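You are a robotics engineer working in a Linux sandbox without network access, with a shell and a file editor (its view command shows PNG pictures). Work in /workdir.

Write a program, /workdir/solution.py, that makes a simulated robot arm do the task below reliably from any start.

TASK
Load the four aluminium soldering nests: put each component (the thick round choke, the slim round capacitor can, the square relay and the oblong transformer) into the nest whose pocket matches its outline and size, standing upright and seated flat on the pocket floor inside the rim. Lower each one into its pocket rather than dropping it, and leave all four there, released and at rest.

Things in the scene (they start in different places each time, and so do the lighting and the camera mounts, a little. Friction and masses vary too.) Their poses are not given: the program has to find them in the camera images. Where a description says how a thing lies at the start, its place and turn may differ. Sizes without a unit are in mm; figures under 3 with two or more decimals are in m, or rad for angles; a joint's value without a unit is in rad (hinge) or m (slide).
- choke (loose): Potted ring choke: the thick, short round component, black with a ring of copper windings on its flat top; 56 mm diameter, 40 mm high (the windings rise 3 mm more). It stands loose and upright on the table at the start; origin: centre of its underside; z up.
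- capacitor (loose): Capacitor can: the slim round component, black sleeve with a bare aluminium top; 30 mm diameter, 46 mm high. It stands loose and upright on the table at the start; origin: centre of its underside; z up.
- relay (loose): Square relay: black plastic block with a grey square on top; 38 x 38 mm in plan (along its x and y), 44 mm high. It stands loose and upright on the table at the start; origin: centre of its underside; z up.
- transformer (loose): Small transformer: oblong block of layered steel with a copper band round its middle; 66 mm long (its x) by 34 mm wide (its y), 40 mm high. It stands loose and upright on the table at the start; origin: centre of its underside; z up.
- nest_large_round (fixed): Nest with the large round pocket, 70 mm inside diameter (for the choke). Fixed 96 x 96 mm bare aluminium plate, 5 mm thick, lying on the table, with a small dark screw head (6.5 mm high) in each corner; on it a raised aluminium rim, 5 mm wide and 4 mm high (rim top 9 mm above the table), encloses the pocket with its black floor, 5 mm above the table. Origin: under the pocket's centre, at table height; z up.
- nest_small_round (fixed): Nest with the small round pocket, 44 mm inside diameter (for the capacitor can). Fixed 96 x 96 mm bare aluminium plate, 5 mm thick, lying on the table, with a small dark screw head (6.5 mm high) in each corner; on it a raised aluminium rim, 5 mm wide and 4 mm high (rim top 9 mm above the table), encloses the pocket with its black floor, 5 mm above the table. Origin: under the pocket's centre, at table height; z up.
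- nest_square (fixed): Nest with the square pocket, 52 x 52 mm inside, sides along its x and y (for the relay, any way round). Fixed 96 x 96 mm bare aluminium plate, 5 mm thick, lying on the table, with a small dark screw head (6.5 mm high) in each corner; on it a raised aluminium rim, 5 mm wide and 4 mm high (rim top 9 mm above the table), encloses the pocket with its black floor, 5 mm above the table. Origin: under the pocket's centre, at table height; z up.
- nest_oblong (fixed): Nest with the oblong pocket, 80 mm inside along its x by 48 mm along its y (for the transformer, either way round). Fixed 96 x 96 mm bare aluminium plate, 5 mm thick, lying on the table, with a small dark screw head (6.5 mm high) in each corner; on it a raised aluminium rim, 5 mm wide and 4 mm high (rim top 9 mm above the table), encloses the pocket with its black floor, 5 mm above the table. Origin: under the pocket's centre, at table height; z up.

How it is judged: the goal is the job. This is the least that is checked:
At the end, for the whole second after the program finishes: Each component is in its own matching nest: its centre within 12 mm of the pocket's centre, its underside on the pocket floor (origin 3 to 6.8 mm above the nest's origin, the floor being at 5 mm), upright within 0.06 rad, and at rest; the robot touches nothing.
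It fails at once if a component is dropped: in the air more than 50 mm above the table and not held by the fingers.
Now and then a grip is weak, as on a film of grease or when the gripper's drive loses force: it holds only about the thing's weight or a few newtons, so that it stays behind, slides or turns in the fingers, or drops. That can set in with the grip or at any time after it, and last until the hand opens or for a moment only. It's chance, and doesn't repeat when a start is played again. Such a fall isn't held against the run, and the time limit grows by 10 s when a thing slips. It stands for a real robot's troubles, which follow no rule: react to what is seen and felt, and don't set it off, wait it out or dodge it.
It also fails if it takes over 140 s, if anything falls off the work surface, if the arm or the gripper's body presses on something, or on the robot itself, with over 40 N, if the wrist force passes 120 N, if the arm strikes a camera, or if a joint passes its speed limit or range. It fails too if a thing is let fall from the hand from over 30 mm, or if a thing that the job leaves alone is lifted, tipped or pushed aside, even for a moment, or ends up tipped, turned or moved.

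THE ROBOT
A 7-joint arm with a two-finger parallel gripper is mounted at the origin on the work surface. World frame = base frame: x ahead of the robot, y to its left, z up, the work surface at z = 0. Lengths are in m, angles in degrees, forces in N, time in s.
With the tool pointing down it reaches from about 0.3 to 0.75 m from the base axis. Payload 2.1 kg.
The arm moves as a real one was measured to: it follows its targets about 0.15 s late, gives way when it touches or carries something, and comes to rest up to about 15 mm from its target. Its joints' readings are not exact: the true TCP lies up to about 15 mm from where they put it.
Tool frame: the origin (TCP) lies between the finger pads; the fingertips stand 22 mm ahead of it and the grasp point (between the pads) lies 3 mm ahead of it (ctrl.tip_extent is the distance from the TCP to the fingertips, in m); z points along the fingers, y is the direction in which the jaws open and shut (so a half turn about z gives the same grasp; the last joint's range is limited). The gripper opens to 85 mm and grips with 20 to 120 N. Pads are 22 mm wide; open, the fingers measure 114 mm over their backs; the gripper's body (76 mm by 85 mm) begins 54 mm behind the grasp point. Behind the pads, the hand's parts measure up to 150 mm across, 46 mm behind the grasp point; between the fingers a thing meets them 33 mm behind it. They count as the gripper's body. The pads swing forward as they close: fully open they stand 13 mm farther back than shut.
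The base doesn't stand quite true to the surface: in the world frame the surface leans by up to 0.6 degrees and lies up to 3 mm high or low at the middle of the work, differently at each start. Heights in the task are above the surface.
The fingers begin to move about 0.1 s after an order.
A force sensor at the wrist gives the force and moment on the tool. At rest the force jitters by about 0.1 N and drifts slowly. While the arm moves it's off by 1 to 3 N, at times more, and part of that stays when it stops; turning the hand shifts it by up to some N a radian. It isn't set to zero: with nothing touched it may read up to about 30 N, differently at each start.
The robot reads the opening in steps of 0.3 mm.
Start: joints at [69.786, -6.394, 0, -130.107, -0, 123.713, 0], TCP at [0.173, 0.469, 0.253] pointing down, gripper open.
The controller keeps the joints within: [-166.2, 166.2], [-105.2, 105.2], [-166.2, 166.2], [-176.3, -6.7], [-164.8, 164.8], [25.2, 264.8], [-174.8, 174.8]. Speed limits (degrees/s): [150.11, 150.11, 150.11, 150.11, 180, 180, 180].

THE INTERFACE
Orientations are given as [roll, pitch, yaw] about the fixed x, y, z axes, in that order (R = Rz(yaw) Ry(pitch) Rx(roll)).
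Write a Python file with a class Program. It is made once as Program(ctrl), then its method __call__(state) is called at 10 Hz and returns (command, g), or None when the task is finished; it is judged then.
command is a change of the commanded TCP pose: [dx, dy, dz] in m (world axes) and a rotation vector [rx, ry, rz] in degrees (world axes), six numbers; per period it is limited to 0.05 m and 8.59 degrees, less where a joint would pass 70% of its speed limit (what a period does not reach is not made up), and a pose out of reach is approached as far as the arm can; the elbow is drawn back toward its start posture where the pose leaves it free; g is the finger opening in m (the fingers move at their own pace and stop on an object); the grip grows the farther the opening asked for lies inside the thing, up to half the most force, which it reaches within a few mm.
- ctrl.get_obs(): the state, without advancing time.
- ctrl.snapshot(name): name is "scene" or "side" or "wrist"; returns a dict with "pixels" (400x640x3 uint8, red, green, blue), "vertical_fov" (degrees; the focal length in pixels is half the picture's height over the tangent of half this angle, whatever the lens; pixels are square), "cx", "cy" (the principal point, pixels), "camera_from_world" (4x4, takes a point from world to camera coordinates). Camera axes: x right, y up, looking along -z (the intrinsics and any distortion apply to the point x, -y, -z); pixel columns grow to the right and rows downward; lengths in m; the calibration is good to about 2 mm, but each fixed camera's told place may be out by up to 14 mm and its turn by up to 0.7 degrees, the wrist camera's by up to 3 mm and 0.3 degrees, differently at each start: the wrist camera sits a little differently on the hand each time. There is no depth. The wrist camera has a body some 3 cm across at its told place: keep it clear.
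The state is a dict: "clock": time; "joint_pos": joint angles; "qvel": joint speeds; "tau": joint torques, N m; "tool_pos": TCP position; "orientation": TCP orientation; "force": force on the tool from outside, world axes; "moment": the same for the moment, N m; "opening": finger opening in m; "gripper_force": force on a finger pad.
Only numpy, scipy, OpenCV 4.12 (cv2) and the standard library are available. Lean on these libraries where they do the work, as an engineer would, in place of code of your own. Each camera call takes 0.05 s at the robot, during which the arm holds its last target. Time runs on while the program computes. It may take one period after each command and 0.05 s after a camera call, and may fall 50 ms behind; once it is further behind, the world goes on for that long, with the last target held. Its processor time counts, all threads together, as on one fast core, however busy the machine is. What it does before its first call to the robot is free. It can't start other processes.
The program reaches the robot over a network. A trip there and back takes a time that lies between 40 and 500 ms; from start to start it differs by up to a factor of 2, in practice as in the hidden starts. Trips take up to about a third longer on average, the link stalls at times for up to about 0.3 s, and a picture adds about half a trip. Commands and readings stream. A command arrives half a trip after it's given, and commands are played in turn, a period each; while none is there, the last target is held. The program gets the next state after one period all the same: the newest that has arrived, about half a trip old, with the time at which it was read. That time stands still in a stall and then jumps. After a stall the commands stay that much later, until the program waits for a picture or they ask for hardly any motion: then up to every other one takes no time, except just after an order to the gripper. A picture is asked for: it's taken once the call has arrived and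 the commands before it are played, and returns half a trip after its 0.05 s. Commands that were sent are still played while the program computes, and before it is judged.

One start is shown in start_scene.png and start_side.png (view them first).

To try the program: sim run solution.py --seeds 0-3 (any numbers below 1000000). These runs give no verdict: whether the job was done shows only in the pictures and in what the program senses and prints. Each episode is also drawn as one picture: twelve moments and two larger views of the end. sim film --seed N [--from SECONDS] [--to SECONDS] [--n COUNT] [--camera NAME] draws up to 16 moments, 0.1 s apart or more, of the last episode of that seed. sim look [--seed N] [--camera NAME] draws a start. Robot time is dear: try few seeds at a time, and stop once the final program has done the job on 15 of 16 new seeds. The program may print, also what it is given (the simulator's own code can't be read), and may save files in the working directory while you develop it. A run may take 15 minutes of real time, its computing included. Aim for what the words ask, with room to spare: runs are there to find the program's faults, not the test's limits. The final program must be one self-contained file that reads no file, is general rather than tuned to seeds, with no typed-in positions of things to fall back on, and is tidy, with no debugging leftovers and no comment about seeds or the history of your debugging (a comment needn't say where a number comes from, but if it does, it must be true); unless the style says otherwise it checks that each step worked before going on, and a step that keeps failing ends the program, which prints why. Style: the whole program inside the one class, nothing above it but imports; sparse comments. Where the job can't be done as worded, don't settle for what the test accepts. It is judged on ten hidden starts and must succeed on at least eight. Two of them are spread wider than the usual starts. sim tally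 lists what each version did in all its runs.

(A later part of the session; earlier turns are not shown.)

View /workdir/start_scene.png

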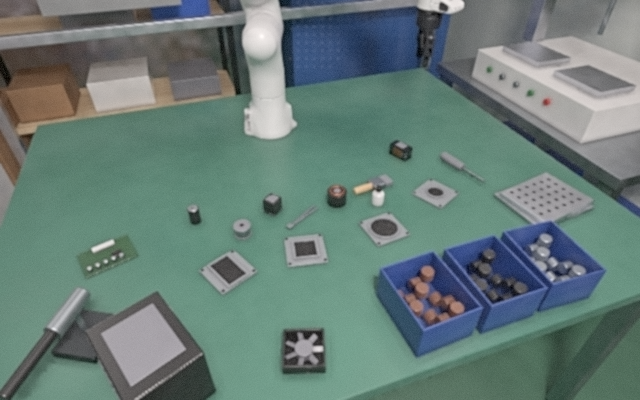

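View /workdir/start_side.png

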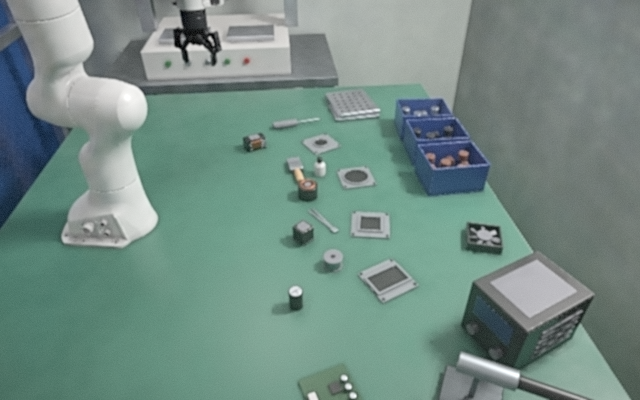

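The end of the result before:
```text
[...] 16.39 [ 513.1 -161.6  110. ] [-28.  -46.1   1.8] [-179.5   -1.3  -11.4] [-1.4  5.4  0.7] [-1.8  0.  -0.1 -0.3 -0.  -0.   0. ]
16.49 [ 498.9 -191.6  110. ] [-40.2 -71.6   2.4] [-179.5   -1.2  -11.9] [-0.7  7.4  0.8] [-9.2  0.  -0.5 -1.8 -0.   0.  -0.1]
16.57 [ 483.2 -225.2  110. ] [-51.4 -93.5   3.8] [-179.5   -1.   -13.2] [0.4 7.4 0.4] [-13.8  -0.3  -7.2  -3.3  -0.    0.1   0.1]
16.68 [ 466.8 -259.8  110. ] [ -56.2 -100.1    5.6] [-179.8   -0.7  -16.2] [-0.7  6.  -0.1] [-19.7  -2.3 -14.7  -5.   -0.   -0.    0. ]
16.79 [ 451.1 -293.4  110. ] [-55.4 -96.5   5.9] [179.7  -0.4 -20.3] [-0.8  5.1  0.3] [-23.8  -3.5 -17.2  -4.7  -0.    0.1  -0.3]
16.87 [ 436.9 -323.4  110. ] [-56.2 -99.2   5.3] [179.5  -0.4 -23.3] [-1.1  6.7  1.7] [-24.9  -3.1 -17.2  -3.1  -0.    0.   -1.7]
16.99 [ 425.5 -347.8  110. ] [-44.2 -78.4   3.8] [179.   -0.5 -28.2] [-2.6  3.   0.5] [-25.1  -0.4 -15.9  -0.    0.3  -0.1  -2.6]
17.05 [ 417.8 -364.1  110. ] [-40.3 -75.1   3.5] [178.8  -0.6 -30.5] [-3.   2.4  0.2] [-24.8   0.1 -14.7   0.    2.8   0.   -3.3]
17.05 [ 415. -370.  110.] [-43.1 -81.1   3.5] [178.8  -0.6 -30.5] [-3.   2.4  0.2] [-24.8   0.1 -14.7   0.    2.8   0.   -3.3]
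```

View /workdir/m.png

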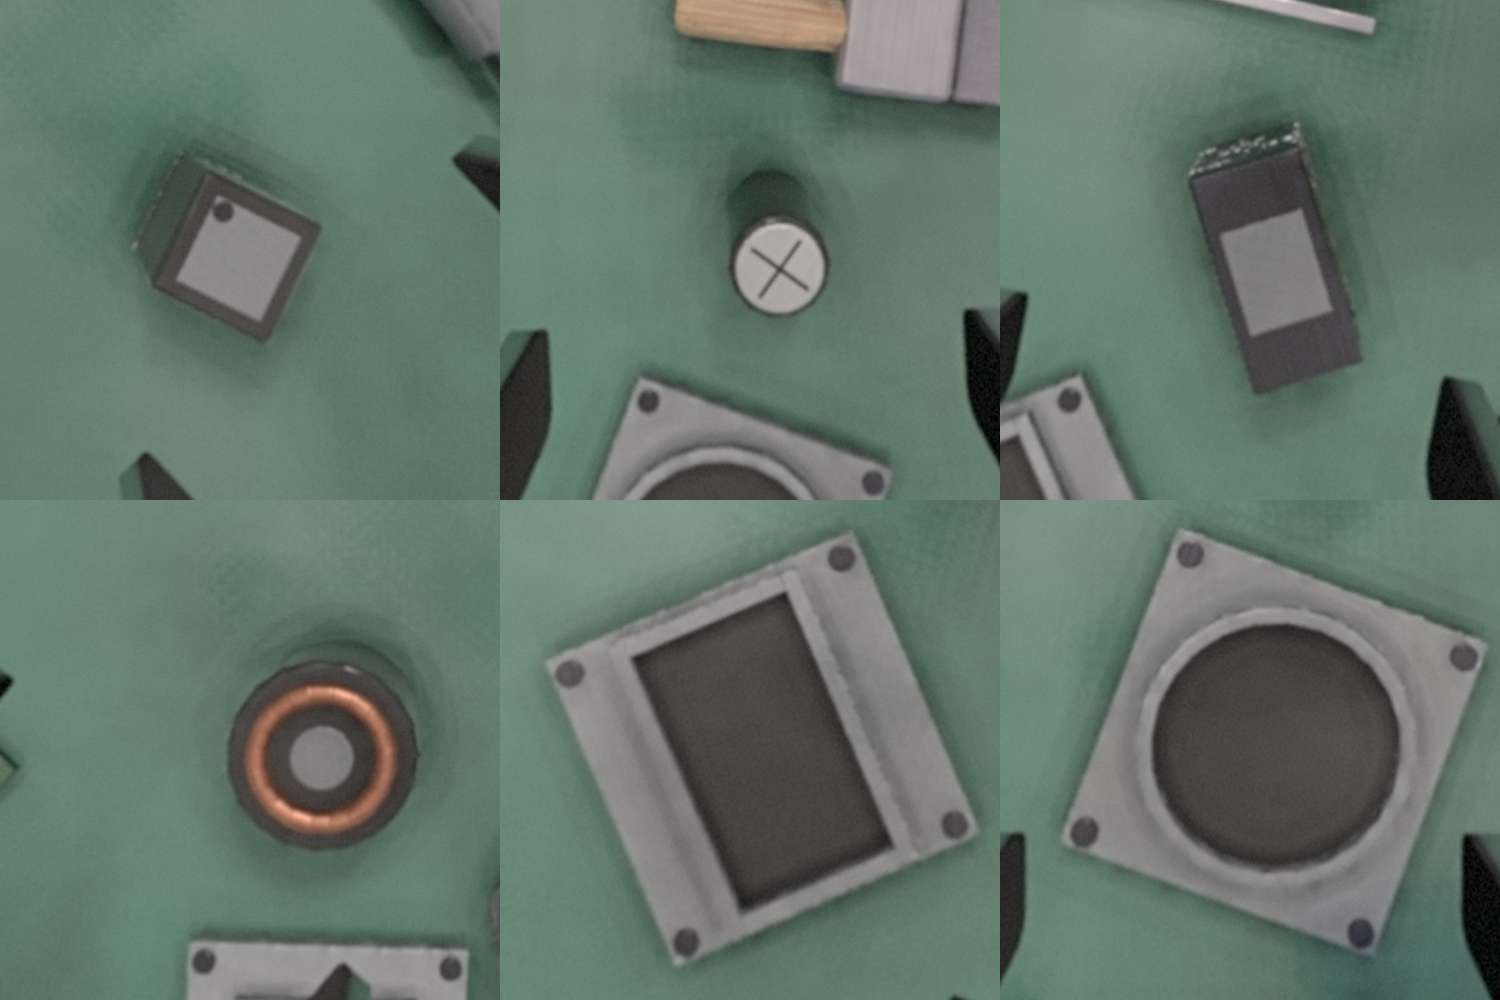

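```bash
cd /workdir; cat > vision.py <<'E'
from types import SimpleNamespace

import cv2
import numpy as np
from scipy.ndimage import map_coordinates, maximum_filter
from scipy.optimize import least_squares
from scipy.spatial.transform import Rotation


class Program:
    # Outlines are (diameter,) or (length, width), in mm.
    PARTS = {
        "choke": dict(outline=(56,), height=40, pocket=(70,), marks=[((44,), 1), ((33,), -1), ((19,), 1)]),
        "transformer": dict(outline=(66, 34), height=40, pocket=(80, 48), marks=[((31, 25), 1)]),
        "relay": dict(outline=(38, 38), height=44, pocket=(52, 52), marks=[((27.5, 27.5), 1)]),
        "capacitor": dict(outline=(30,), height=46, pocket=(44,), marks=[((27,), 1)]),
    }
    FLOOR = 0.005
    BRIGHT, NOT_GREEN = 0, 1

    def __init__(self, ctrl):
        self.ctrl = ctrl
        self.parts = {name: self.make_part(name, **spec) for name, spec in self.PARTS.items()}
        self.plate = self.make_nest(None)

    # ---- models: points on edges, with outward normal, image channel and sign of the contrast

    @staticmethod
    def contour(size, z, channel, sign, centre=(0, 0), step=3.0):
        if len(size) == 1:
            a = np.linspace(0, 2 * np.pi, max(8, int(np.pi * size[0] / step)), endpoint=False)
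            normals = np.c_[np.cos(a), np.sin(a)]
            points = normals * size[0] / 2
        else:
            points, normals = [], []
            for n in np.array([(1, 0), (0, 1), (-1, 0), (0, -1)]):
                along = n[::-1]
                length = abs(along @ size) - 4
                for s in np.linspace(-length / 2, length / 2, int(length / step) + 1):
                    points.append(n * size / 2 + s * along)
                    normals.append(n)
        ones = np.ones(len(points))
        return np.c_[(np.array(points) + centre) / 1000, z / 1000 * ones, normals, 0 * ones, channel * ones, sign * ones]

    @staticmethod
    def make_model(groups, size, top):
        edges = np.vstack(groups)
        return SimpleNamespace(
            points=edges[:, :3], normals=edges[:, 3:6], channel=edges[:, 6].astype(int), sign=edges[:, 7],
            group=np.repeat(np.arange(len(groups)), [len(g) for g in groups]), top=top / 1000,
            period=0 if len(size) == 1 else 90 if size[0] == size[1] else 180)

    def make_nest(self, pocket):
        screws = [self.contour((8,), 6.5, self.BRIGHT, -1, (x, y)) for x in (-42.5, 42.5) for y in (-42.5, 42.5)]
        groups = [self.contour((96, 96), 5, self.NOT_GREEN, 1, step=5), np.vstack(screws)]
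        if pocket:
            groups.append(self.contour(pocket, 8, self.BRIGHT, -1, step=4))
        return self.make_model(groups, pocket if pocket and len(pocket) == 2 else (96, 96), 5)

    def make_part(self, name, outline, height, pocket, marks):
        groups = [self.contour(outline, height, self.NOT_GREEN, 1)]
        groups += [self.contour(size, height, self.BRIGHT, sign) for size, sign in marks]
        return SimpleNamespace(name=name, model=self.make_model(groups, outline, height), nest_model=self.make_nest(pocket))

    # ---- geometry

    @staticmethod
    def frame(position, yaw=0.0):
        T = np.eye(4)
        T[:3, :3] = Rotation.from_euler("z", yaw, degrees=True).as_matrix()
        T[:3, 3] = position
        return T

    @staticmethod
    def apply(T, points):
        return points @ T[:3, :3].T + T[:3, 3]

    @staticmethod
    def yaw_of(T):
        return np.degrees(np.arctan2(T[1, 0], T[0, 0]))

    def project(self, view, points):
        c = self.apply(view.from_world, points)
        depth = np.maximum(-c[..., 2], 1e-3)
        return np.stack([view.cx + view.focal * c[..., 0] / depth, view.cy - view.focal * c[..., 1] / depth], -1)

    def tip(self, opening):
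        return self.ctrl.tip_extent - 0.013 * (opening / 0.085) ** 2

    # ---- vision

    def make_view(self, shot, state):
        rgb = shot["pixels"].astype(np.float32)
        bright = cv2.GaussianBlur(rgb.mean(2), (0, 0), 0.7)
        not_green = cv2.GaussianBlur(rgb[..., 0] + rgb[..., 2] - 2 * rgb[..., 1], (0, 0), 1.0)
        tool = self.frame(state["tool_pos"])
        tool[:3, :3] = Rotation.from_euler("xyz", state["orientation"], degrees=True).as_matrix()
        view = SimpleNamespace(
            channels=(bright, not_green), from_world=np.array(shot["camera_from_world"]), cx=shot["cx"], cy=shot["cy"],
            focal=len(rgb) / 2 / np.tan(np.radians(shot["vertical_fov"]) / 2), tool=tool,
            clear=np.ones(bright.shape, np.uint8))
        view.clear[[0, 1, -2, -1]] = view.clear[:, [0, 1, -2, -1]] = 0
        view.eye = np.linalg.inv(view.from_world)[:3, 3]
        half, tip = state["opening"] / 2, self.tip(state["opening"])
        for side in (-1, 1):
            pad = [(x, side * y, z) for x in (-0.014, 0.014) for y in (half - 0.002, half + 0.011) for z in (tip + 0.003, tip - 0.04)]
            pad += [(x, side * (half + 0.024), tip - 0.04) for x in (-0.014, 0.014)]
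            link = [(x, side * y, z) for x in (-0.022, 0.022) for y, z in
                    ((half, tip - 0.036), (half + 0.04, tip - 0.036), (0.08, -0.06), (0.01, -0.06))]
            for block in (pad, link):
                self.hide(view, self.apply(tool, np.array(block)))
        return view

    def hide(self, view, points):
        cv2.fillConvexPoly(view.clear, cv2.convexHull(self.project(view, points).astype(np.int32)), 0)

    def candidates(self, view, model, table, count=4, cell=0.002):
        """Best matches of the model's edges in the picture, rectified to the plane of its top."""
        level = table + model.top
        rays = np.array([(x, y, -1) for x in (-0.8, 0.8) for y in (-0.45, 0.5)]) @ view.from_world[:3, :3]
        corners = (view.eye + rays * ((level - view.eye[2]) / rays[:, 2])[:, None]).astype(np.float32)
        turn = self.yaw_of(view.tool)
        grid = self.frame((0, 0, level), turn)
        local = self.apply(np.linalg.inv(grid), corners)
        low, high = local.min(0), local.max(0)
        xs, ys = np.arange(low[0], high[0], cell), np.arange(low[1], high[1], cell)
        uv = self.project(view, self.apply(grid, np.stack([*np.meshgrid(xs, ys), np.zeros((len(ys), len(xs)))], -1)))
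        uv = uv.astype(np.float32)
        clear = cv2.erode(cv2.remap(view.clear, uv, None, cv2.INTER_NEAREST), None)
        pad = int(np.abs(model.points[:, :2]).max() * 1.5 / cell) + 1
        responses = []
        for channel in view.channels:
            flat = cv2.remap(channel, uv, None, cv2.INTER_LINEAR)
            gx, gy = cv2.Sobel(flat, -1, 1, 0, scale=1 / 8), cv2.Sobel(flat, -1, 0, 1, scale=1 / 8)
            gain = clear / np.sqrt(gx ** 2 + gy ** 2 + 16)
            responses.append([np.pad(cv2.GaussianBlur(-gain * (gx * np.float32(np.cos(a)) + gy * np.float32(np.sin(a))), (3, 3), 0.6), pad)
                              for a in np.arange(16) * np.pi / 8])
        best = np.zeros(clear.shape, np.float32)
        best_yaw = np.zeros(clear.shape, np.float32)
        for yaw in np.arange(0, model.period or 1, 6):
            R = self.frame((0, 0, 0), yaw)
            cells = np.rint(self.apply(R, model.points)[::2, :2] / cell).astype(int) + pad
            n = self.apply(R, model.normals * model.sign[:, None])[::2]
            bins = np.rint(np.arctan2(n[:, 1], n[:, 0]) * 8 / np.pi).astype(int) % 16
            total = np.zeros_like(best)
            for (i, j), c, b in zip(cells, model.channel[::2], bins):
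                total += responses[c][b][j:j + len(ys), i:i + len(xs)]
            total /= len(cells)
            best_yaw[total > best] = yaw
            best = np.maximum(best, total)
        rows, cols = np.nonzero((best == maximum_filter(best, 15)) & (best > 0.25))
        order = np.argsort(-best[rows, cols])[:count]
        return [grid @ self.frame((xs[i], ys[j], -model.top), best_yaw[j, i]) for j, i in zip(rows[order], cols[order])]

    def find_edges(self, view, model, pose, reach):
        points = self.apply(pose, model.points)
        uv = self.project(view, points)
        tangent = self.project(view, points + 1e-4 * np.cross([0, 0, 1], model.normals) @ pose[:3, :3].T) - uv
        normal = np.c_[-tangent[:, 1], tangent[:, 0]] / np.linalg.norm(tangent, axis=1)[:, None]
        steps = np.arange(-reach - 1, reach + 1.25, 0.5)
        where = (uv[:, None] + steps[:, None] * normal[:, None])[..., ::-1].transpose(2, 0, 1)
        profile = np.where(model.channel[:, None] == 0, *[map_coordinates(c, where, order=1) for c in view.channels])
        visible = map_coordinates(view.clear, where, order=0).all(1)
        slope = (profile[:, :-2] - profile[:, 2:]) * model.sign[:, None]
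        steps = steps[1:-1]
        k = np.argmax(slope[:, 1:-1] * np.exp(-0.5 * (steps[1:-1] / reach) ** 2), 1) + 1
        a, b, c = (slope[np.arange(len(k)), k + d] for d in (-1, 0, 1))
        offset = steps[k] + 0.5 * np.clip(0.5 * (a - c) / np.minimum(a - 2 * b + c, -1e-6), -1, 1)
        return uv + offset[:, None] * normal, normal, offset, b, visible

    def fit(self, view, model, guess, sigma=(0.02, 0.02, 0.01, 0.3, 1e-4, 1e-4), reaches=(5, 3, 2)):
        """Refine a pose (shift in its own axes, then turns about z, y, x); return it and the share of edges confirmed."""
        sigma = np.array(sigma)
        pivot = np.array([0, 0, model.top])

        def pose_of(x):
            T = np.eye(4)
            T[:3, :3] = cv2.Rodrigues((x * sigma)[:2:-1].copy())[0]
            T[:3, 3] = (x * sigma)[:3] + pivot - T[:3, :3] @ pivot
            return guess @ T

        x = np.zeros(6)
        for reach in reaches:
            found, normal, _, strength, visible = self.find_edges(view, model, pose_of(x), reach)
            weight = visible * np.clip(strength / 8, 0, 1) * np.where(model.channel == self.BRIGHT, 1, 0.6)

            def residual(x):
                miss = self.project(view, self.apply(pose_of(x), model.points)) - found
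                return np.r_[weight * (miss * normal).sum(1), 0.5 * x]

            x = least_squares(residual, x, loss="soft_l1", f_scale=reach / 5, max_nfev=5).x
        pose = pose_of(x)
        _, _, offset, strength, visible = self.find_edges(view, model, pose, 3)
        good = visible * (np.abs(offset) < 1.3) * np.clip(strength / 4, 0, 1)
        shares = [good[model.group == g].sum() / max(visible[model.group == g].sum(), 0.4 * (model.group == g).sum())
                  for g in range(model.group.max() + 1)]
        self.dbg = (shares, [np.median(offset[(model.group == g)&visible]) for g in range(model.group.max() + 1)], visible.mean())
        return pose, (np.mean(shares) + min(shares)) / 2
E
cat > t1.py <<'E'
import pickle,sys,time,cv2,numpy as np,warnings
warnings.simplefilter('ignore')
from types import SimpleNamespace
from vision import Program
np.set_printoptions(precision=2,suppress=True,linewidth=200)
P=Program(SimpleNamespace(tip_extent=.022))
out=[]
for f in sys.argv[1:]:
  S,L=pickle.load(open(f,'rb'))
  for n,d,o in S:
    if n!='wrist':continue
    t=time.process_time();v=P.make_view(d,o); im=d['pixels'][:,:,::-1].copy(); im[v.clear==0,2]=120
    print('view')
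    def show(name,m,T,s):
        if s>.35: print('  %-16s %.2f'%(name,s),T[:3,3]*1e3,round(P.yaw_of(T)),np.array(P.dbg[0]),np.array(P.dbg[1]),round(P.dbg[2],2))
        if s>.6:
            for u in P.project(v,P.apply(T,m.points)): cv2.circle(im,tuple(np.rint(u).astype(int)),0,(0,255,255))
    for p in P.parts.values():
        for c in P.candidates(v,p.model,0,2): show(p.name,p.model,*P.fit(v,p.model,c))
    for c in P.candidates(v,P.plate,0,4):
        c,s=P.fit(v,P.plate,c)
        if s<.3: continue
        for p in P.parts.values():
            for k in range(p.nest_model.period//90): show('n_'+p.name,p.nest_model,*P.fit(v,p.nest_model,c@P.frame((0,0,0),90*k),reaches=(2,)))
    print(time.process_time()-t); out.append(im)
out+=[out[0]*0]*(len(out)%2)
cv2.imwrite('m.png',np.vstack([np.hstack(out[i:i+2]) for i in range(0,len(out),2)]))
E
OMP_NUM_THREADS=1 python3 t1.py data/c6.pkl | grep -v ' 0\.[345][0-9] \['; OMP_NUM_THREADS=1 python3 t1.py data/s6.pkl
```

View /workdir/m.png

```text
view
  relay            0.85 [455.45 414.83   5.74] 64 [0.8 1. ] [ 0.18 -0.  ] 1.0
0.13885378399999998
view
  transformer      0.78 [ 542.93 -110.05    8.24] 17 [0.7 1. ] [-0.03  0.14] 0.91
  capacitor        0.85 [586.21  30.89  -2.1 ] 3 [0.8 1. ] [ 0.39 -0.05] 1.0
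0.17702065700000003
view
  transformer      0.94 [ 539.27 -107.03    5.51] 17 [0.91 1.  ] [-0.15  0.12] 1.0
0.123770783
view
  transformer      0.91 [ 539.96 -106.15    5.3 ] 17 [0.88 1.  ] [-0.48  0.15] 1.0
0.15519453799999994
view
  choke            0.63 [ 416.62 -348.4     2.8 ] -41 [0.69 0.83 0.5  1.  ] [ 0.36 -0.71  1.32 -0.51] 1.0
0.14657901499999992
view
  n_transformer    0.89 [ 647.04 -205.14    7.6 ] 23 [0.96 0.84 1.  ] [ 0.89 -0.3   0.07] 1.0
0.1801601049999999
view
  n_choke          0.80 [699.68   6.21   7.84] 69 [0.95 0.72 0.98] [ 0.58 -0.23  0.15] 1.0
0.12705658200000003
view
  n_choke          0.72 [699.6    7.25   8.19] 69 [0.82 0.62 1.  ] [ 0.6  -0.17  0.32] 0.99
0.11487786999999994
view
  transformer      0.45 [454.3  405.26  25.42] 66 [0.39 0.63] [0.59 0.13] 1.0
  relay            0.94 [460.85 411.71   6.06] 63 [0.91 1.  ] [-0.05  0.02] 1.0
  capacitor        0.64 [475.46 221.51  19.66] 45 [0.61 0.71] [-0.56  0.1 ] 1.0
  capacitor        0.52 [337.58 457.83  -0.77] 48 [0.58 0.5 ] [ 0.57 -0.05] 1.0
  n_relay          0.39 [609.14 188.95  20.75] 93 [0.84 0.75 0.19] [ 0.55 -0.59 -2.  ] 1.0
  n_capacitor      0.82 [611.22 188.27  18.49] 93 [0.78 0.84 1.  ] [ 0.66 -0.54 -0.45] 1.0
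0.32236092699999996
view
  transformer      0.85 [ 549.25 -112.62   12.32] -164 [0.81 1.  ] [-0.25  0.17] 0.94
  transformer      0.58 [448.05 386.58  34.03] 65 [0.45 0.94] [0.47 0.08] 1.0
  relay            0.90 [455.99 411.95  -5.83] 63 [0.86 1.  ] [-0.16  0.  ] 1.0
  capacitor        0.95 [595.49  22.38  -0.62] 22 [0.93 1.  ] [-0.   -0.14] 1.0
  capacitor        0.72 [474.5  200.06  57.74] 21 [0.77 0.71] [-0.62  0.15] 1.0
  n_relay          0.42 [606.69 181.82  13.07] 93 [1.   0.73 0.19] [ 0.47 -0.57 -2.68] 0.96
  n_capacitor      0.87 [607.7  182.12  11.62] 93 [0.92 0.83 1.  ] [ 0.52 -0.55 -0.4 ] 0.95
  n_choke          0.72 [704.58   8.09  19.48] 68 [0.59 0.94 1.  ] [ 0.75 -0.56 -0.25] 0.51
  n_transformer    0.46 [697.01  11.72  27.76] 69 [1.   0.69 0.27] [ 0.22 -0.54  0.43] 0.51
  n_transformer    0.52 [696.94  11.93  28.11] 159 [1.   0.75 0.35] [ 0.3  -0.57  0.21] 0.52
  n_relay          0.42 [698.33  10.83  25.7 ] 69 [1.   0.69 0.21] [ 0.24 -0.38  0.76] 0.52
  n_capacitor      0.37 [697.51  11.73  27.41] 69 [1.   0.75 0.11] [ 0.39 -0.57  0.45] 0.53
0.331208002
view
  transformer      0.93 [ 543.22 -114.98    6.65] 16 [0.91 1.  ] [-0.24  0.15] 1.0
  relay            0.40 [ 547.11 -118.7   -10.9 ] 17 [0.33 0.62] [-0.92  0.5 ] 1.0
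  capacitor        0.99 [588.03  24.09  -5.9 ] -4 [0.99 1.  ] [-0.08 -0.18] 1.0
  capacitor        0.59 [473.63 174.66  30.45] 1 [0.56 0.68] [-0.43  0.02] 1.0
  n_choke          0.86 [702.87   2.85   5.79] 69 [0.8  0.97 1.  ] [ 0.81 -0.65 -0.26] 1.0
  n_transformer    0.49 [698.27   2.47  11.94] 69 [1.   0.69 0.31] [ 0.31 -0.62 -0.12] 1.0
  n_transformer    0.45 [697.86   2.78  12.01] 159 [1.   0.69 0.26] [ 0.44 -0.5   0.26] 1.0
  n_relay          0.40 [697.88   2.56  12.7 ] 69 [1.   0.62 0.2 ] [ 0.31 -0.66  2.15] 1.0
  n_capacitor      0.40 [698.97   2.63  11.08] 69 [0.99 0.72 0.17] [ 0.4  -0.65 -0.51] 1.0
  n_transformer    0.37 [601.66 178.87   4.13] 93 [0.98 0.83 0.1 ] [ 0.49 -0.56 -0.27] 0.76
  n_relay          0.47 [601.06 178.42   4.46] 3 [1.   0.75 0.27] [ 0.33 -0.63 -1.77] 0.73
  n_capacitor      0.91 [602.53 179.79   2.51] 3 [0.93 0.88 1.  ] [ 0.74 -0.62 -0.28] 0.75
  n_choke          0.57 [ 548.72 -360.92   17.16] 87 [0.53 0.75 0.55] [ 0.99 -0.32 -0.16] 0.57
  n_transformer    0.52 [ 546.61 -356.41   23.58] 87 [0.57 0.55 0.51] [ 0.28 -0.55  0.67] 0.57
  n_transformer    0.49 [ 549.73 -362.98   13.81] 177 [0.65 0.68 0.4 ] [ 0.98 -0.5  -2.63] 0.58
  n_relay          0.63 [ 549.47 -363.31   15.31] 87 [0.49 0.81 1.  ] [ 1.05 -0.72 -0.35] 0.57
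  n_choke          0.49 [ 648.75 -204.95   20.8 ] 23 [0.94 0.69 0.32] [ 0.4  -0.82  0.4 ] 0.47
  n_transformer    0.83 [ 651.53 -206.59   17.27] 23 [0.77 0.88 1.  ] [ 1.   -0.43 -0.29] 0.48
  n_transformer    0.36 [ 648.84 -204.42   21.25] 113 [0.94 0.75 0.12] [ 0.64 -0.8  -0.96] 0.47
  n_relay          0.52 [ 652.67 -208.27   12.99] 23 [0.83 0.88 0.36] [ 1.   -0.59 -0.74] 0.48
  n_capacitor      0.41 [ 648.24 -204.27   22.77] 22 [0.91 0.81 0.18] [ 0.44 -0.8   0.96] 0.47
0.34069646499999995
view
  choke            0.89 [ 418.47 -364.43   -4.71] -23 [0.82 1.   1.   1.  ] [-0.69 -0.24  0.42  0.17] 1.0
  transformer      0.97 [ 535.73 -114.21    2.94] 17 [0.96 1.  ] [0.04 0.06] 1.0
  relay            0.52 [ 545.72 -111.72  -28.35] 16 [0.51 0.56] [-0.41  0.52] 1.0
  capacitor        0.96 [580.    26.93  -8.05] -29 [0.94 1.  ] [-0.25 -0.48] 1.0
  capacitor        0.40 [ 585.32 -187.28   -4.35] -18 [0.37 0.5 ] [-0.21  0.15] 1.0
  n_choke          0.45 [ 642.14 -208.81   12.06] 23 [1.   0.69 0.26] [ 0.27 -0.77  0.99] 1.0
  n_transformer    0.84 [ 646.78 -209.49    5.53] 23 [0.8  0.84 1.  ] [ 0.83 -0.72 -0.19] 1.0
  n_choke          0.64 [ 540.61 -361.79   13.4 ] -3 [0.97 0.83 0.52] [ 0.56 -0.56 -0.11] 0.67
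  n_transformer    0.51 [ 541.22 -361.49   12.61] -2 [0.97 0.83 0.32] [ 0.5  -0.59 -1.64] 0.69
  n_transformer    0.47 [ 540.06 -361.76   14.4 ] 87 [0.97 0.71 0.28] [ 0.41 -0.58 -0.74] 0.63
  n_relay          0.88 [ 541.6  -363.06   11.72] -3 [0.86 0.88 1.  ] [ 0.83 -0.52 -0.37] 0.64
  n_choke          0.73 [700.16   6.11  -7.78] -20 [0.6 1.  1. ] [ 1.   -0.52 -0.3 ] 0.54
  n_transformer    0.44 [696.39   4.85  -3.88] -20 [0.97 0.69 0.25] [ 0.44 -0.74 -0.58] 0.55
  n_transformer    0.39 [698.67   5.85  -7.37] 69 [0.9  0.75 0.17] [ 0.65 -0.54 -0.7 ] 0.53
  n_relay          0.42 [696.47   4.8   -3.93] -20 [0.97 0.75 0.2 ] [ 0.44 -0.74  1.95] 0.55
  n_capacitor      0.37 [697.26   4.94  -4.74] -20 [0.97 0.75 0.12] [ 0.54 -0.67  0.19] 0.56
  n_transformer    0.35 [592.   175.54   1.95] 93 [1.   0.62 0.12] [ 0.6  -0.66 -0.77] 0.44
  n_relay          0.42 [593.25 176.56  -0.04] 3 [1.   0.56 0.24] [ 0.59 -0.7  -0.5 ] 0.44
  n_capacitor      0.69 [590.91 174.26   5.26] 2 [0.74 0.75 0.66] [ 0.99 -0.54 -0.73] 0.42
0.34228838100000014
view
  choke            0.89 [ 415.7  -356.77  -10.74] -44 [0.83 1.   1.   1.  ] [-0.97 -0.23  0.42  0.12] 1.0
  transformer      0.88 [ 533.69 -108.27   -9.64] 16 [0.84 1.  ] [-0.31  0.14] 1.0
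  transformer      0.39 [ 413.66 -349.01  -14.2 ] -25 [0.38 0.44] [-0.15  0.14] 1.0
  relay            0.46 [550.31 -96.36 -43.35] 16 [0.44 0.53] [-0.27  0.62] 1.0
  capacitor        0.42 [ 468.86 -376.52   29.46] -44 [0.43 0.41] [0.43 0.25] 1.0
  n_choke          0.48 [ 635.92 -207.87    2.9 ] 23 [1.   0.68 0.29] [ 0.48 -0.71  1.23] 0.99
  n_transformer    0.82 [ 642.35 -206.25   -4.18] 23 [0.76 0.9  1.  ] [ 1.   -0.55 -0.08] 0.99
  n_relay          0.37 [ 642.38 -206.39   -4.91] 23 [0.83 0.94 0.12] [ 1.   -0.61 -1.35] 0.99
  n_choke          0.63 [ 532.85 -360.22    8.54] -3 [0.98 0.79 0.51] [ 0.45 -0.77  0.1 ] 0.8
  n_transformer    0.60 [ 531.87 -360.     10.6 ] -3 [1.   0.75 0.46] [ 0.21 -0.69  0.73] 0.79
  n_transformer    0.60 [ 531.7  -359.86   10.45] 87 [1.   0.71 0.48] [ 0.27 -0.87  0.24] 0.81
  n_relay          0.90 [ 535.64 -361.19    3.8 ] -3 [0.86 0.92 1.  ] [ 0.75 -0.7  -0.35] 0.81
0.29251150699999995
```

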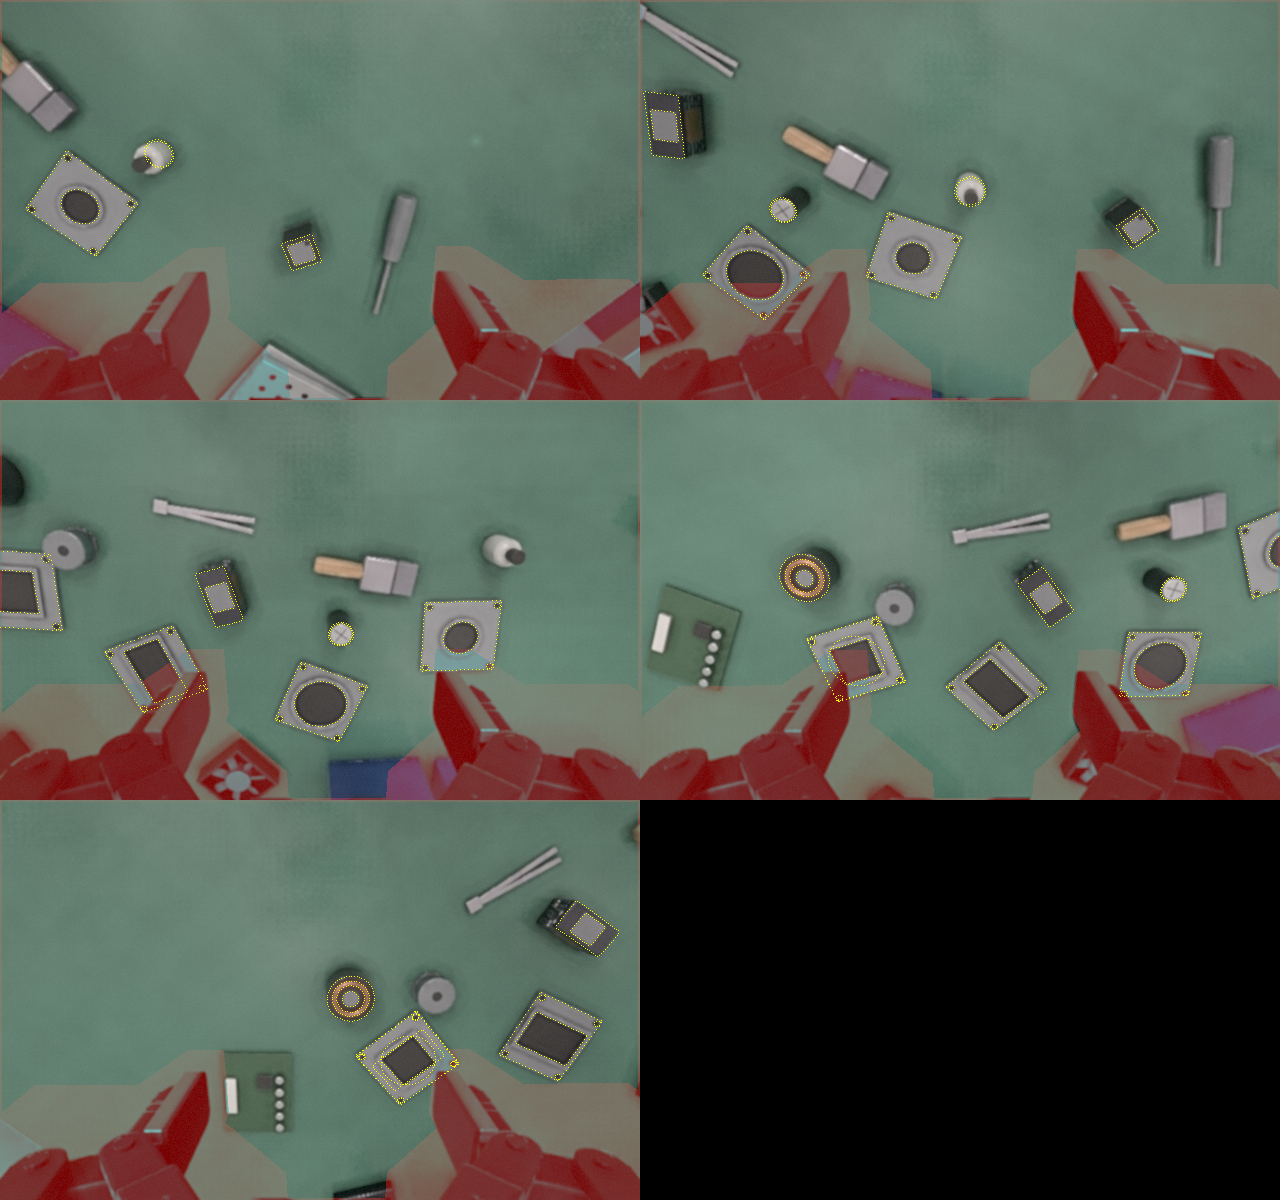

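```bash
cd /workdir; python3 - <<'E'
s=open('vision.py').read()
s=s.replace("marks=[((44,), 1), ((33,), -1), ((19,), 1)]","marks=[((43.3,), 1), ((34,), -1), ((18.4,), 1)]")
a=s.index("    FLOOR ="); b=s.index("    # ---- models")
s=s[:a]+'''    FLOOR = 0.005
    TIP_HEIGHT = 0.014
    TRAVEL = 0.135
    OPEN = 0.085
    BRIGHT, NOT_GREEN = 0, 1

    class Retry(Exception):
        pass

    class Abort(Exception):
        pass

    def __init__(self, ctrl):
        self.ctrl = ctrl
        self.parts = [self.make_part(name, **spec) for name, spec in self.PARTS.items()]
        self.plate = self.make_nest(None)
        self.grip = self.OPEN
        self.held = None
        self.lag = 0.5
        self.steps = self.run()

    def __call__(self, state):
        self.state = state
        command = next(self.steps, None)
        return None if command is None else (command, self.grip)

    def say(self, text):
        print(f"{self.state['clock']:6.1f} s  {text}")

'''+s[b:]
s=s.replace('''        return SimpleNamespace(name=name, model=self.make_model(groups, outline, height), nest_model=self.make_nest(pocket))
''','''        rim = self.contour(outline, 0, 0, 0)
        return SimpleNamespace(
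            name=name, model=self.make_model(groups, outline, height), nest_model=self.make_nest(pocket),
            size=np.resize(outline, 2) / 1000, height=height / 1000, round=len(outline) == 1,
            base=rim[:, :3], sides=rim[:, 3:6], hull=np.vstack([rim[:, :3], rim[:, :3] + (0, 0, height / 1000)]) * 1.06,
            pose=None, nest=None, tries=0, done=False)
''')
s=s.replace('''        tool = self.frame(state["tool_pos"])
        tool[:3, :3] = Rotation.from_euler("xyz", state["orientation"], degrees=True).as_matrix()
''','''        tool = self.tool_of(state)
''')
a=s.index("            pad = [(x, side"); b=s.index("            for block in")
s=s[:a]+'''            pad = [(x, side * (half + y), tip + z) for x in (-0.012, 0.012)
                   for y, z in ((-0.002, 0.002), (0.009, 0.002), (0.022, -0.04), (-0.002, -0.04))]
            link = [(x, side * y, z) for x in (-0.018, 0.018) for y, z in
                    ((half, tip - 0.046), (half + 0.036, tip - 0.046), (0.07, -0.06), (0.02, -0.06))]
'''+s[b:]
s=s.replace('''    def project(self''','''    def tool_of(self, state):
        T = self.frame(state["tool_pos"])
        T[:3, :3] = Rotation.from_euler("xyz", state["orientation"], degrees=True).as_matrix()
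        return T

    def hand(self, position, yaw):
        return self.frame(position, yaw) @ np.diag([1.0, -1.0, -1.0, 1.0])

    @staticmethod
    def wrap(angle, period=360):
        return (angle + period / 2) % period - period / 2

    @staticmethod
    def bearing(T):
        return np.degrees(np.arctan2(T[1, 3], T[0, 3]))

    def to_polar(self, T):
        """Radius, bearing, height, yaw from the radial direction, pitch and roll of the hand."""
        yaw, pitch, roll = Rotation.from_matrix(T[:3, :3] * (1, -1, -1)).as_euler("ZYX", degrees=True)
        return np.array([np.hypot(T[0, 3], T[1, 3]), self.bearing(T), T[2, 3], self.wrap(yaw - self.bearing(T)), pitch, roll])

    def from_polar(self, q):
        T = self.frame((q[0] * np.cos(np.radians(q[1])), q[0] * np.sin(np.radians(q[1])), q[2]))
        T[:3, :3] = Rotation.from_euler("ZYX", (q[1] + q[3], q[4], q[5]), degrees=True).as_matrix() * (1, -1, -1)
        return T

    def raised(self, T, height):
        return self.frame((0, 0, height)) @ T

    def project(self''')
s=s.replace("        self.dbg = (shares, [np.median(offset[(model.group == g)&visible]) for g in range(model.group.max() + 1)], visible.mean())\n","")
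s+='''
    def look(self):
        shot = self.ctrl.snapshot("wrist")
        self.state = self.ctrl.get_obs()
        return self.make_view(shot, self.state)

    def dark_sides(self, view, part, pose):
        wall = self.apply(pose, part.base + (0, 0, 0.6 * part.height))
        towards = (view.eye - wall) / np.linalg.norm(view.eye - wall, axis=1)[:, None]
        facing = (part.sides @ pose[:3, :3].T * towards).sum(1) > 0.15
        if facing.sum() < 3:
            return True
        bright = view.channels[self.BRIGHT]
        return np.median(map_coordinates(bright, self.project(view, wall[facing]).T[::-1], order=1)) < np.median(bright)

    def find_part(self, view, part, table):
        fits = [self.fit(view, part.model, c) for c in self.candidates(view, part.model, table, 3)]
        return [(pose, score) for pose, score in fits if score > 0.55 and self.dark_sides(view, part, pose)]

    def find_nests(self, view, table):
        for guess in self.candidates(view, self.plate, table):
            plate, score = self.fit(view, self.plate, guess)
            if score > 0.45:
                fits = [(part, *self.fit(view, part.nest_model, plate @ self.frame((0, 0, 0), turn), reaches=(2,)))
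                        for part in self.parts for turn in range(0, part.nest_model.period, 90)]
                yield max(fits, key=lambda f: f[2])

    def refine(self, view, model, guess, spread=0.012, sigma=(0.02, 0.02, 0.01, 0.3, 1e-4, 1e-4)):
        """Find a model near its guessed pose: try a grid of shifts, then fit the best few."""
        bright, not_green = view.channels
        shifts = np.arange(-spread, spread + 1e-6, 0.0015)
        shifts = np.stack([*np.meshgrid(shifts, shifts), np.zeros((len(shifts),) * 2)], -1).reshape(-1, 1, 3)
        samples = []
        for side in (-0.001, 0.001):
            uv = self.project(view, self.apply(guess, (model.points + side * model.normals)[::2] + shifts)).astype(np.float32)
            values = [cv2.remap(c, uv, None, cv2.INTER_LINEAR) for c in (bright, not_green, view.clear)]
            samples.append(np.where(values[2] > 0, np.where(model.channel[::2] == 0, values[0], values[1]), np.nan))
        match = np.nan_to_num(np.tanh((samples[0] - samples[1]) * model.sign[::2] / 15)).sum(1)
        best = (guess, 0.0)
        for _ in range(3):
            shift = shifts[np.argmax(match), 0]
            match[np.linalg.norm(shifts[:, 0] - shift, axis=1) < 0.004] = -np.inf
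            best = max(best, self.fit(view, model, guess @ self.frame(shift), sigma, (8, 4, 2, 2)), key=lambda f: f[1])
            if best[1] > 0.75:
                break
        return best

    @staticmethod
    def consensus(sightings):
        """The sightings (view, pose, score) that agree with the best supported one, best first."""
        groups = [[b for b in sightings if np.linalg.norm(a[1][:2, 3] - b[1][:2, 3]) < 0.035] for a in sightings]
        return sorted(max(groups, key=lambda g: sum(s[2] ** 4 for s in g), default=[]), key=lambda s: -s[2])

    def merge(self, sightings):
        weights = [score ** 4 / np.linalg.norm(view.eye - pose[:3, 3]) ** 6 for view, pose, score in sightings]
        return self.frame(np.average([s[1][:3, 3] for s in sightings], 0, weights), self.yaw_of(sightings[0][1]))

    def map_clutter(self, views):
        """Points of the table with an upper bound on the height of what stands there, carved from the views."""
        xs, ys = np.meshgrid(np.arange(0.1, 0.85, 0.005), np.arange(-0.7, 0.7, 0.005))
        levels = np.arange(0.012, 0.08, 0.011)
        solid = np.zeros((len(levels), *xs.shape), bool)
        free = solid.copy()
        for view in views:
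            if not view.shifts:
                continue
            not_green = view.channels[self.NOT_GREEN]
            thing = cv2.dilate((not_green > 0.45 * np.median(not_green)).astype(np.uint8), np.ones((5, 5)))
            label = (1 + thing) * view.clear
            shift = np.mean(view.shifts, 0)
            for k, z in enumerate(levels):
                uv = self.project(view, np.stack([xs, ys, 0 * xs + self.table + z], -1) + shift).astype(np.float32)
                seen = cv2.remap(label, uv, None, cv2.INTER_NEAREST)
                free[k] |= seen == 1
                solid[k] |= seen == 2
        height = np.cumprod(solid & ~free, 0).sum(0) * 0.011
        return np.c_[xs[height > 0], ys[height > 0], height[height > 0]]

    # ---- motion

    def wait(self, seconds):
        for _ in range(int(np.ceil(seconds * 10))):
            yield np.zeros(6)

    def move(self, target, speed=0.35, stop=None):
        """Glide round the base to a pose; ends early, returning True, if stop() says so."""
        start, end = self.to_polar(self.command), self.to_polar(target)
        d = end - start
        distance = np.linalg.norm([d[0], np.radians(d[1]) * max(start[0], end[0]), d[2]])
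        turn = np.linalg.norm([d[1] + d[3], d[4], d[5]])
        count = int(max(15 * distance / speed, 1.5 * turn / 7.5, 1.5 * abs(d[3]) / 9, 15 * np.sqrt(distance), 1)) + 1
        for u in np.arange(1, count + 1) / count:
            if stop and stop():
                return True
            yield self.step_to(self.from_polar(start + d * u * u * (3 - 2 * u)))
        return False

    def step_to(self, pose):
        turn = Rotation.from_matrix(pose[:3, :3] @ self.command[:3, :3].T).as_rotvec(degrees=True)
        step = np.r_[pose[:3, 3] - self.command[:3, 3], turn]
        self.command = pose
        return step

    def settle(self):
        yield from self.wait(self.lag)
        for _ in range(20):
            before = self.state
            yield np.zeros(6)
            dt = self.state["clock"] - before["clock"]
            if dt > 0 and np.linalg.norm(np.subtract(self.state["tool_pos"], before["tool_pos"])) < 0.008 * dt:
                return

    def corrected(self, target):
        """The command that reaches the target if the arm misses its command as it does now."""
        return self.from_polar(self.to_polar(target) + self.to_polar(self.command) - self.to_polar(self.tool_of(self.state)))

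    def rise(self, height, stop=None):
        lift = self.table + height - self.command[2, 3]
        return lift > 0.002 and (yield from self.move(self.raised(self.command, lift), 0.25, stop))

    def travel(self, target, stop=None):
        above = self.raised(target, max(0, self.table + self.TRAVEL - target[2, 3]))
        return ((yield from self.rise(self.TRAVEL, stop)) or (yield from self.move(above, stop=stop))
                or (above[2, 3] > target[2, 3] and (yield from self.move(target, 0.2, stop))))

    def set_grip(self, opening):
        self.grip = opening
        yield from self.wait(self.lag + 0.1)
        for _ in range(25):
            before = self.state
            yield np.zeros(6)
            if self.state["clock"] > before["clock"] and abs(self.state["opening"] - before["opening"]) < 0.0004:
                return

    # ---- the job

    def survey(self):
        views, part_sightings, nest_sightings = [], {}, {}
        for radius, bearings in ((0.53, (46, 23, 0, -23, -46)), (0.45, (-58, -35, -12, 12, 35, 58)), (0.6, (35, 12, -12, -35))):
            for bearing in bearings:
                yield from self.move(self.from_polar((radius, bearing, 0.32, 0, 0, 0)))
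                yield from self.wait(0.3)
                view = self.look()
                view.shifts = []
                views.append(view)
                for part in self.parts:
                    part_sightings.setdefault(part.name, []).extend((view, *f) for f in self.find_part(view, part, 0))
                for part, pose, score in self.find_nests(view, 0):
                    if score > 0.55:
                        nest_sightings.setdefault(part.name, []).append((view, pose, score))
            found = {(part.name, kind): self.consensus(seen.get(part.name, []))
                     for part in self.parts for kind, seen in (("part", part_sightings), ("nest", nest_sightings))}
            if all(group and group[0][2] > 0.7 for group in found.values()):
                break
        missing = [" ".join(key) for key, group in found.items() if not group]
        if missing:
            raise self.Abort("could not find: " + ", ".join(missing))
        for part in self.parts:
            part.pose, part.nest = self.merge(found[part.name, "part"]), self.merge(found[part.name, "nest"])
        self.table = np.median([T[2, 3] for part in self.parts for T in (part.pose, part.nest)])
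        for part in self.parts:
            part.pose[2, 3] = part.nest[2, 3] = self.table
            for kind, merged, hull in (("part", part.pose, part.hull * 1.15), ("nest", part.nest, self.plate.points * 1.15)):
                for view, pose, _ in found[part.name, kind]:
                    view.shifts.append(pose[:3, 3] - merged[:3, 3])
        for view in views:
            for part in self.parts if view.shifts else ():
                shift = np.mean(view.shifts, 0)
                self.hide(view, self.apply(part.pose, part.hull * (1.3, 1.3, 1.1)) + shift)
                self.hide(view, self.apply(part.nest, self.plate.points * 1.2) + shift)
        self.clutter = self.map_clutter(views)

    def jaw_opening(self, width):
        return min(self.OPEN, width + 0.03)

    def crowding(self, part, hand, width):
        """How close the opened fingers and their links come to other things."""
        others = [self.apply(p.pose, p.base)[:, :2] for p in self.parts if p is not part]
        points = np.vstack([self.clutter] + [np.c_[xy, np.full(len(xy), 0.046)] for xy in others for _ in range(3)])
        local = np.abs((points[:, :2] - hand[:2, 3]) @ hand[:2, :2])
        cost = 0.0
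        for half_x, half_y, above in ((0.012, self.jaw_opening(width) / 2 + 0.016, 0.0), (0.02, self.jaw_opening(width) / 2 + 0.033, 0.04)):
            gap = np.linalg.norm(np.maximum(local - (half_x, half_y), 0), axis=1)
            cost += np.sum(np.exp(-gap / 0.005) * np.clip((points[:, 2] - above) / 0.033, 0, 1))
        return cost

    def hand_cost(self, part, hand, width):
        twist = abs(self.wrap(self.yaw_of(hand) - self.bearing(hand)))
        return self.crowding(part, hand, width) + (twist / 60) ** 2 + (1e3 if twist > 140 else 0)

    def best_place(self, part, turn, width):
        """Cost and yaw of the hand over the nest, for a part gripped with the hand turned by `turn` on it."""
        yaws = (self.bearing(part.nest) + np.arange(-90, 91, 15) if part.round
                else self.yaw_of(part.nest) + turn + np.arange(0, 360, part.model.period))
        return min((self.hand_cost(part, self.hand(part.nest[:3, 3], yaw), width), yaw) for yaw in yaws)

    def best_grasp(self, part):
        """Cost, turn of the hand on the part, and width between the pads."""
        turns = self.bearing(part.pose) - self.yaw_of(part.pose) + np.arange(-90, 91, 15) if part.round else (0, 90, 180, 270)
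        options = []
        for turn in turns:
            width = part.size[0] if turn in (90, 270) else part.size[1]
            cost = self.hand_cost(part, self.hand(part.pose[:3, 3], self.yaw_of(part.pose) + turn), width)
            if not part.round:
                cost += self.best_place(part, turn, width)[0] + (6 if width > part.size[1] else 0)
            options.append((cost, turn, width))
        return min(options)

    def lost(self):
        return self.state["opening"] < self.width - 0.005

    def pick(self, part):
        _, turn, self.width = self.best_grasp(part)
        self.grip = self.jaw_opening(self.width)
        yaw = self.yaw_of(part.pose) + turn
        yield from self.travel(self.hand(part.pose[:3, 3] + (0, 0, 0.1), yaw))
        yield from self.settle()
        view = self.look()
        pose, score = self.refine(view, part.model, part.pose, 0.021)
        if score < 0.5:
            part.pose_known = False
            raise self.Retry("it is not where it was seen")
        part.pose = pose
        yaw = yaw if part.round else self.yaw_of(pose) + turn
        grasp = self.hand(pose[:3, 3] + (0, 0, self.TIP_HEIGHT + self.tip(self.width)), yaw)
        yield from self.move(self.corrected(self.raised(grasp, 0.04)), 0.15)
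        yield from self.settle()
        rest = self.state["force"][2]
        blocked = yield from self.move(self.corrected(grasp), 0.08, lambda: self.state["force"][2] - rest > 10)
        yield from self.settle()
        if blocked or self.state["force"][2] - rest > 10:
            raise self.Retry("the fingers met something on the way down")
        self.in_hand = np.linalg.inv(self.tool_of(self.state)) @ pose
        yield from self.set_grip(self.width - 0.012)
        if abs(self.state["opening"] - self.width) > 0.005:
            raise self.Retry("the fingers did not close on it")
        self.in_hand[1, 3] = 0
        self.held = part
        if (yield from self.rise(self.TRAVEL, self.lost)):
            raise self.Retry("it stayed behind")

    def look_at_held(self, part):
        view = self.look()
        pose, score = self.refine(view, part.model, view.tool @ self.in_hand, 0.006, (0.01, 0.01, 0.01, 0.05, 0.02, 0.02))
        if self.lost() or score < 0.45:
            raise self.Retry("it is no longer in the hand")
        self.in_hand = np.linalg.inv(view.tool) @ pose
        self.hide(view, self.apply(pose, part.hull * 1.05))
        return view

    def seat(self, part, yaw):
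        """The hand's pose that has the held part on the pocket's floor."""
        hand = self.hand((0, 0, 0), yaw)
        if not part.round:
            hand = self.hand((0, 0, 0), yaw + self.wrap(self.yaw_of(part.nest) - self.yaw_of(hand @ self.in_hand), part.model.period))
        hand[:3, 3] = part.nest[:3, 3] + (0, 0, self.FLOOR) - (hand @ self.in_hand)[:3, 3]
        return hand

    def place(self, part):
        turn = -self.yaw_of(self.hand((0, 0, 0), 0) @ self.in_hand)
        _, yaw = self.best_place(part, turn, self.width)
        if (yield from self.travel(self.raised(self.seat(part, yaw), 0.085) @ self.frame((0.025, 0, 0)), self.lost)):
            raise self.Retry("it slipped out on the way")
        for height, spread, sigma in ((0.04, 0.021, (0.02, 0.02, 0.01, 0.3, 1e-4, 1e-4)), (0.016, 0.003, (0.003, 0.003, 0.001, 0.01, 1e-4, 1e-4))):
            yield from self.settle()
            view = self.look_at_held(part)
            nest, score = self.refine(view, part.nest_model, part.nest, spread, sigma)
            if score > 0.4:
                part.nest = nest
            elif spread > 0.01:
                raise self.Retry("the nest is not where it was seen")
            target = self.raised(self.seat(part, yaw), height)
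            yield from self.move(self.corrected(target) if height < 0.03 else target, 0.15)
        yield from self.settle()
        self.look_at_held(part)
        rest = self.state["force"][2]
        touching = lambda: self.state["force"][2] - rest > 4
        target = self.corrected(self.seat(part, yaw))
        yield from self.move(target, 0.04, touching)
        for _ in range(5):
            yield from self.settle()
            if touching():
                break
            yield from self.move(self.raised(self.command, -0.003), 0.02, touching)
        else:
            raise self.Retry("it did not touch down")
        self.look_at_held(part)
        part.pose = self.tool_of(self.state) @ self.in_hand
        yield from self.set_grip(self.jaw_opening(self.width))
        self.held = None

    def check(self, part):
        yield from self.rise(0.115)
        yield from self.settle()
        view = self.look()
        pose, score = self.refine(view, part.model, self.frame(part.pose[:3, 3], self.yaw_of(part.pose)), 0.009)
        if score < 0.5:
            raise self.Retry("it is not seen standing in its nest")
        part.pose = pose
        self.hide(view, self.apply(pose, part.hull * 1.05))
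        nest, score = self.refine(view, part.nest_model, part.nest, 0.006)
        offset = (np.linalg.inv(nest) @ pose)[:3, 3]
        self.say(f"{part.name} {np.round(offset * 1000, 1)} {score:.2f}")
        part.done = True

    def run(self):
        self.command = self.tool_of(self.state)
        self.table = 0.0
        clock = self.state["clock"]
        self.look()
        self.lag = 0.1 + 0.7 * (self.state["clock"] - clock)
        try:
            yield from self.survey()
            while not all(part.done for part in self.parts):
                part = min((p for p in self.parts if not p.done), key=lambda p: self.best_grasp(p)[0] + abs(
                    self.bearing(p.pose) - self.bearing(self.command)) / 30)
                yield from self.pick(part)
                yield from self.place(part)
                yield from self.check(part)
            self.say("all four components are seated")
        except (self.Abort, self.Retry) as reason:
            self.say(f"stopped: {reason}")
            yield from self.wait(1.5)
            self.look()
'''
open('solution.py','w').write(s)
E
cat > tail.py <<'E'


Base = Program
import pickle, time
np.set_printoptions(precision=1, suppress=True, linewidth=200)
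class Rec:
    def __init__(s, c): s.c=c; s.tip_extent=c.tip_extent; s.shots=[]
    def get_obs(s): return s.c.get_obs()
    def snapshot(s, n):
        d=s.c.snapshot(n); s.shots.append((n,d,s.c.get_obs())); return d
class Program(Base):
    def __init__(s, c):
        s.log=[]; s.notes=[]; s.fits=[]; Base.__init__(s, Rec(c))
    def refine(s, view, model, guess, *a, **k):
        T,sc=Base.refine(s,view,model,guess,*a,**k)
        nm=[p.name+t for p in s.parts for t,m in (('',p.model),('_nest',p.nest_model)) if m is model]
        nm=nm[0] if nm else '?'
        s.fits.append((len(s.ctrl.shots)-1,nm,guess,T,sc))
        s.notes.append(f"{s.state['clock']:.1f} #{len(s.ctrl.shots)-1} {nm} {sc:.2f} at {T[:3,3]*1e3} d {(T-guess)[:3,3]*1e3} tool {(np.linalg.inv(view.tool)@T)[:3,3]*1e3} tilt {np.degrees(T[:2,2])} yaw {s.yaw_of(T):.1f}")
        return T,sc
    def say(s, t): s.notes.append(f"{s.state['clock']:.1f} SAY {t}"); Base.say(s,t)
    def __call__(s, st):
        try: r=Base.__call__(s, st)
        except Exception:
            import traceback; print(traceback.format_exc()); r=None
        s.log.append((dict(st), s.command.copy(), s.grip))
        if r is None or (st['clock']>128 and len(s.log)%40==0):
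            pickle.dump(dict(shots=s.ctrl.shots,log=s.log,notes=s.notes,fits=s.fits,clutter=getattr(s,'clutter',None),lag=s.lag),open('data/r_%d.pkl'%TAG,'wb'))
        return r
E
cat > dev.sh <<'E'
#!/bin/bash
# usage: dev.sh seed...
for s in "$@"; do (cat solution.py tail.py; echo "TAG=$s") > dev_$s.py; sim run dev_$s.py --seeds $s; rm dev_$s.py; done
E
cat > notes.py <<'E'
import pickle,sys
D=pickle.load(open(f'data/r_{sys.argv[1]}.pkl','rb')); print('lag',D['lag']); print('\n'.join(D['notes']))
E
chmod +x dev.sh; ./dev.sh 6; python3 notes.py 6
```

```text
seed 6: ran (22.49 s, 1.91 s of it while the program computed)
  peaks (forces smoothed over 0.04 s; joint_speed as a share of its limit): {'wrist_N': 10.78, 'joint_speed': 0.28}
  printed:
      19.2 s  stopped: it is no longer in the hand
seed 6 drawn, picture: /workdir/pics/film_9_6.png
1 run
lag 0.22249999999999998
12.2 #6 choke 0.64 at [ 417.3 -346.8    4.6] d [ 3.7 10.8  0.4] tool [  5.8 -11.1  96. ] tilt [0. 0.] yaw -43.5
19.2 #7 choke 0.24 at [727.3   5.   92.4] d [1.3 0.9 1.3] tool [ 2.3 -0.8 31.2] tilt [-0.6  0.4] yaw -31.7
19.2 SAY stopped: it is no longer in the hand
```

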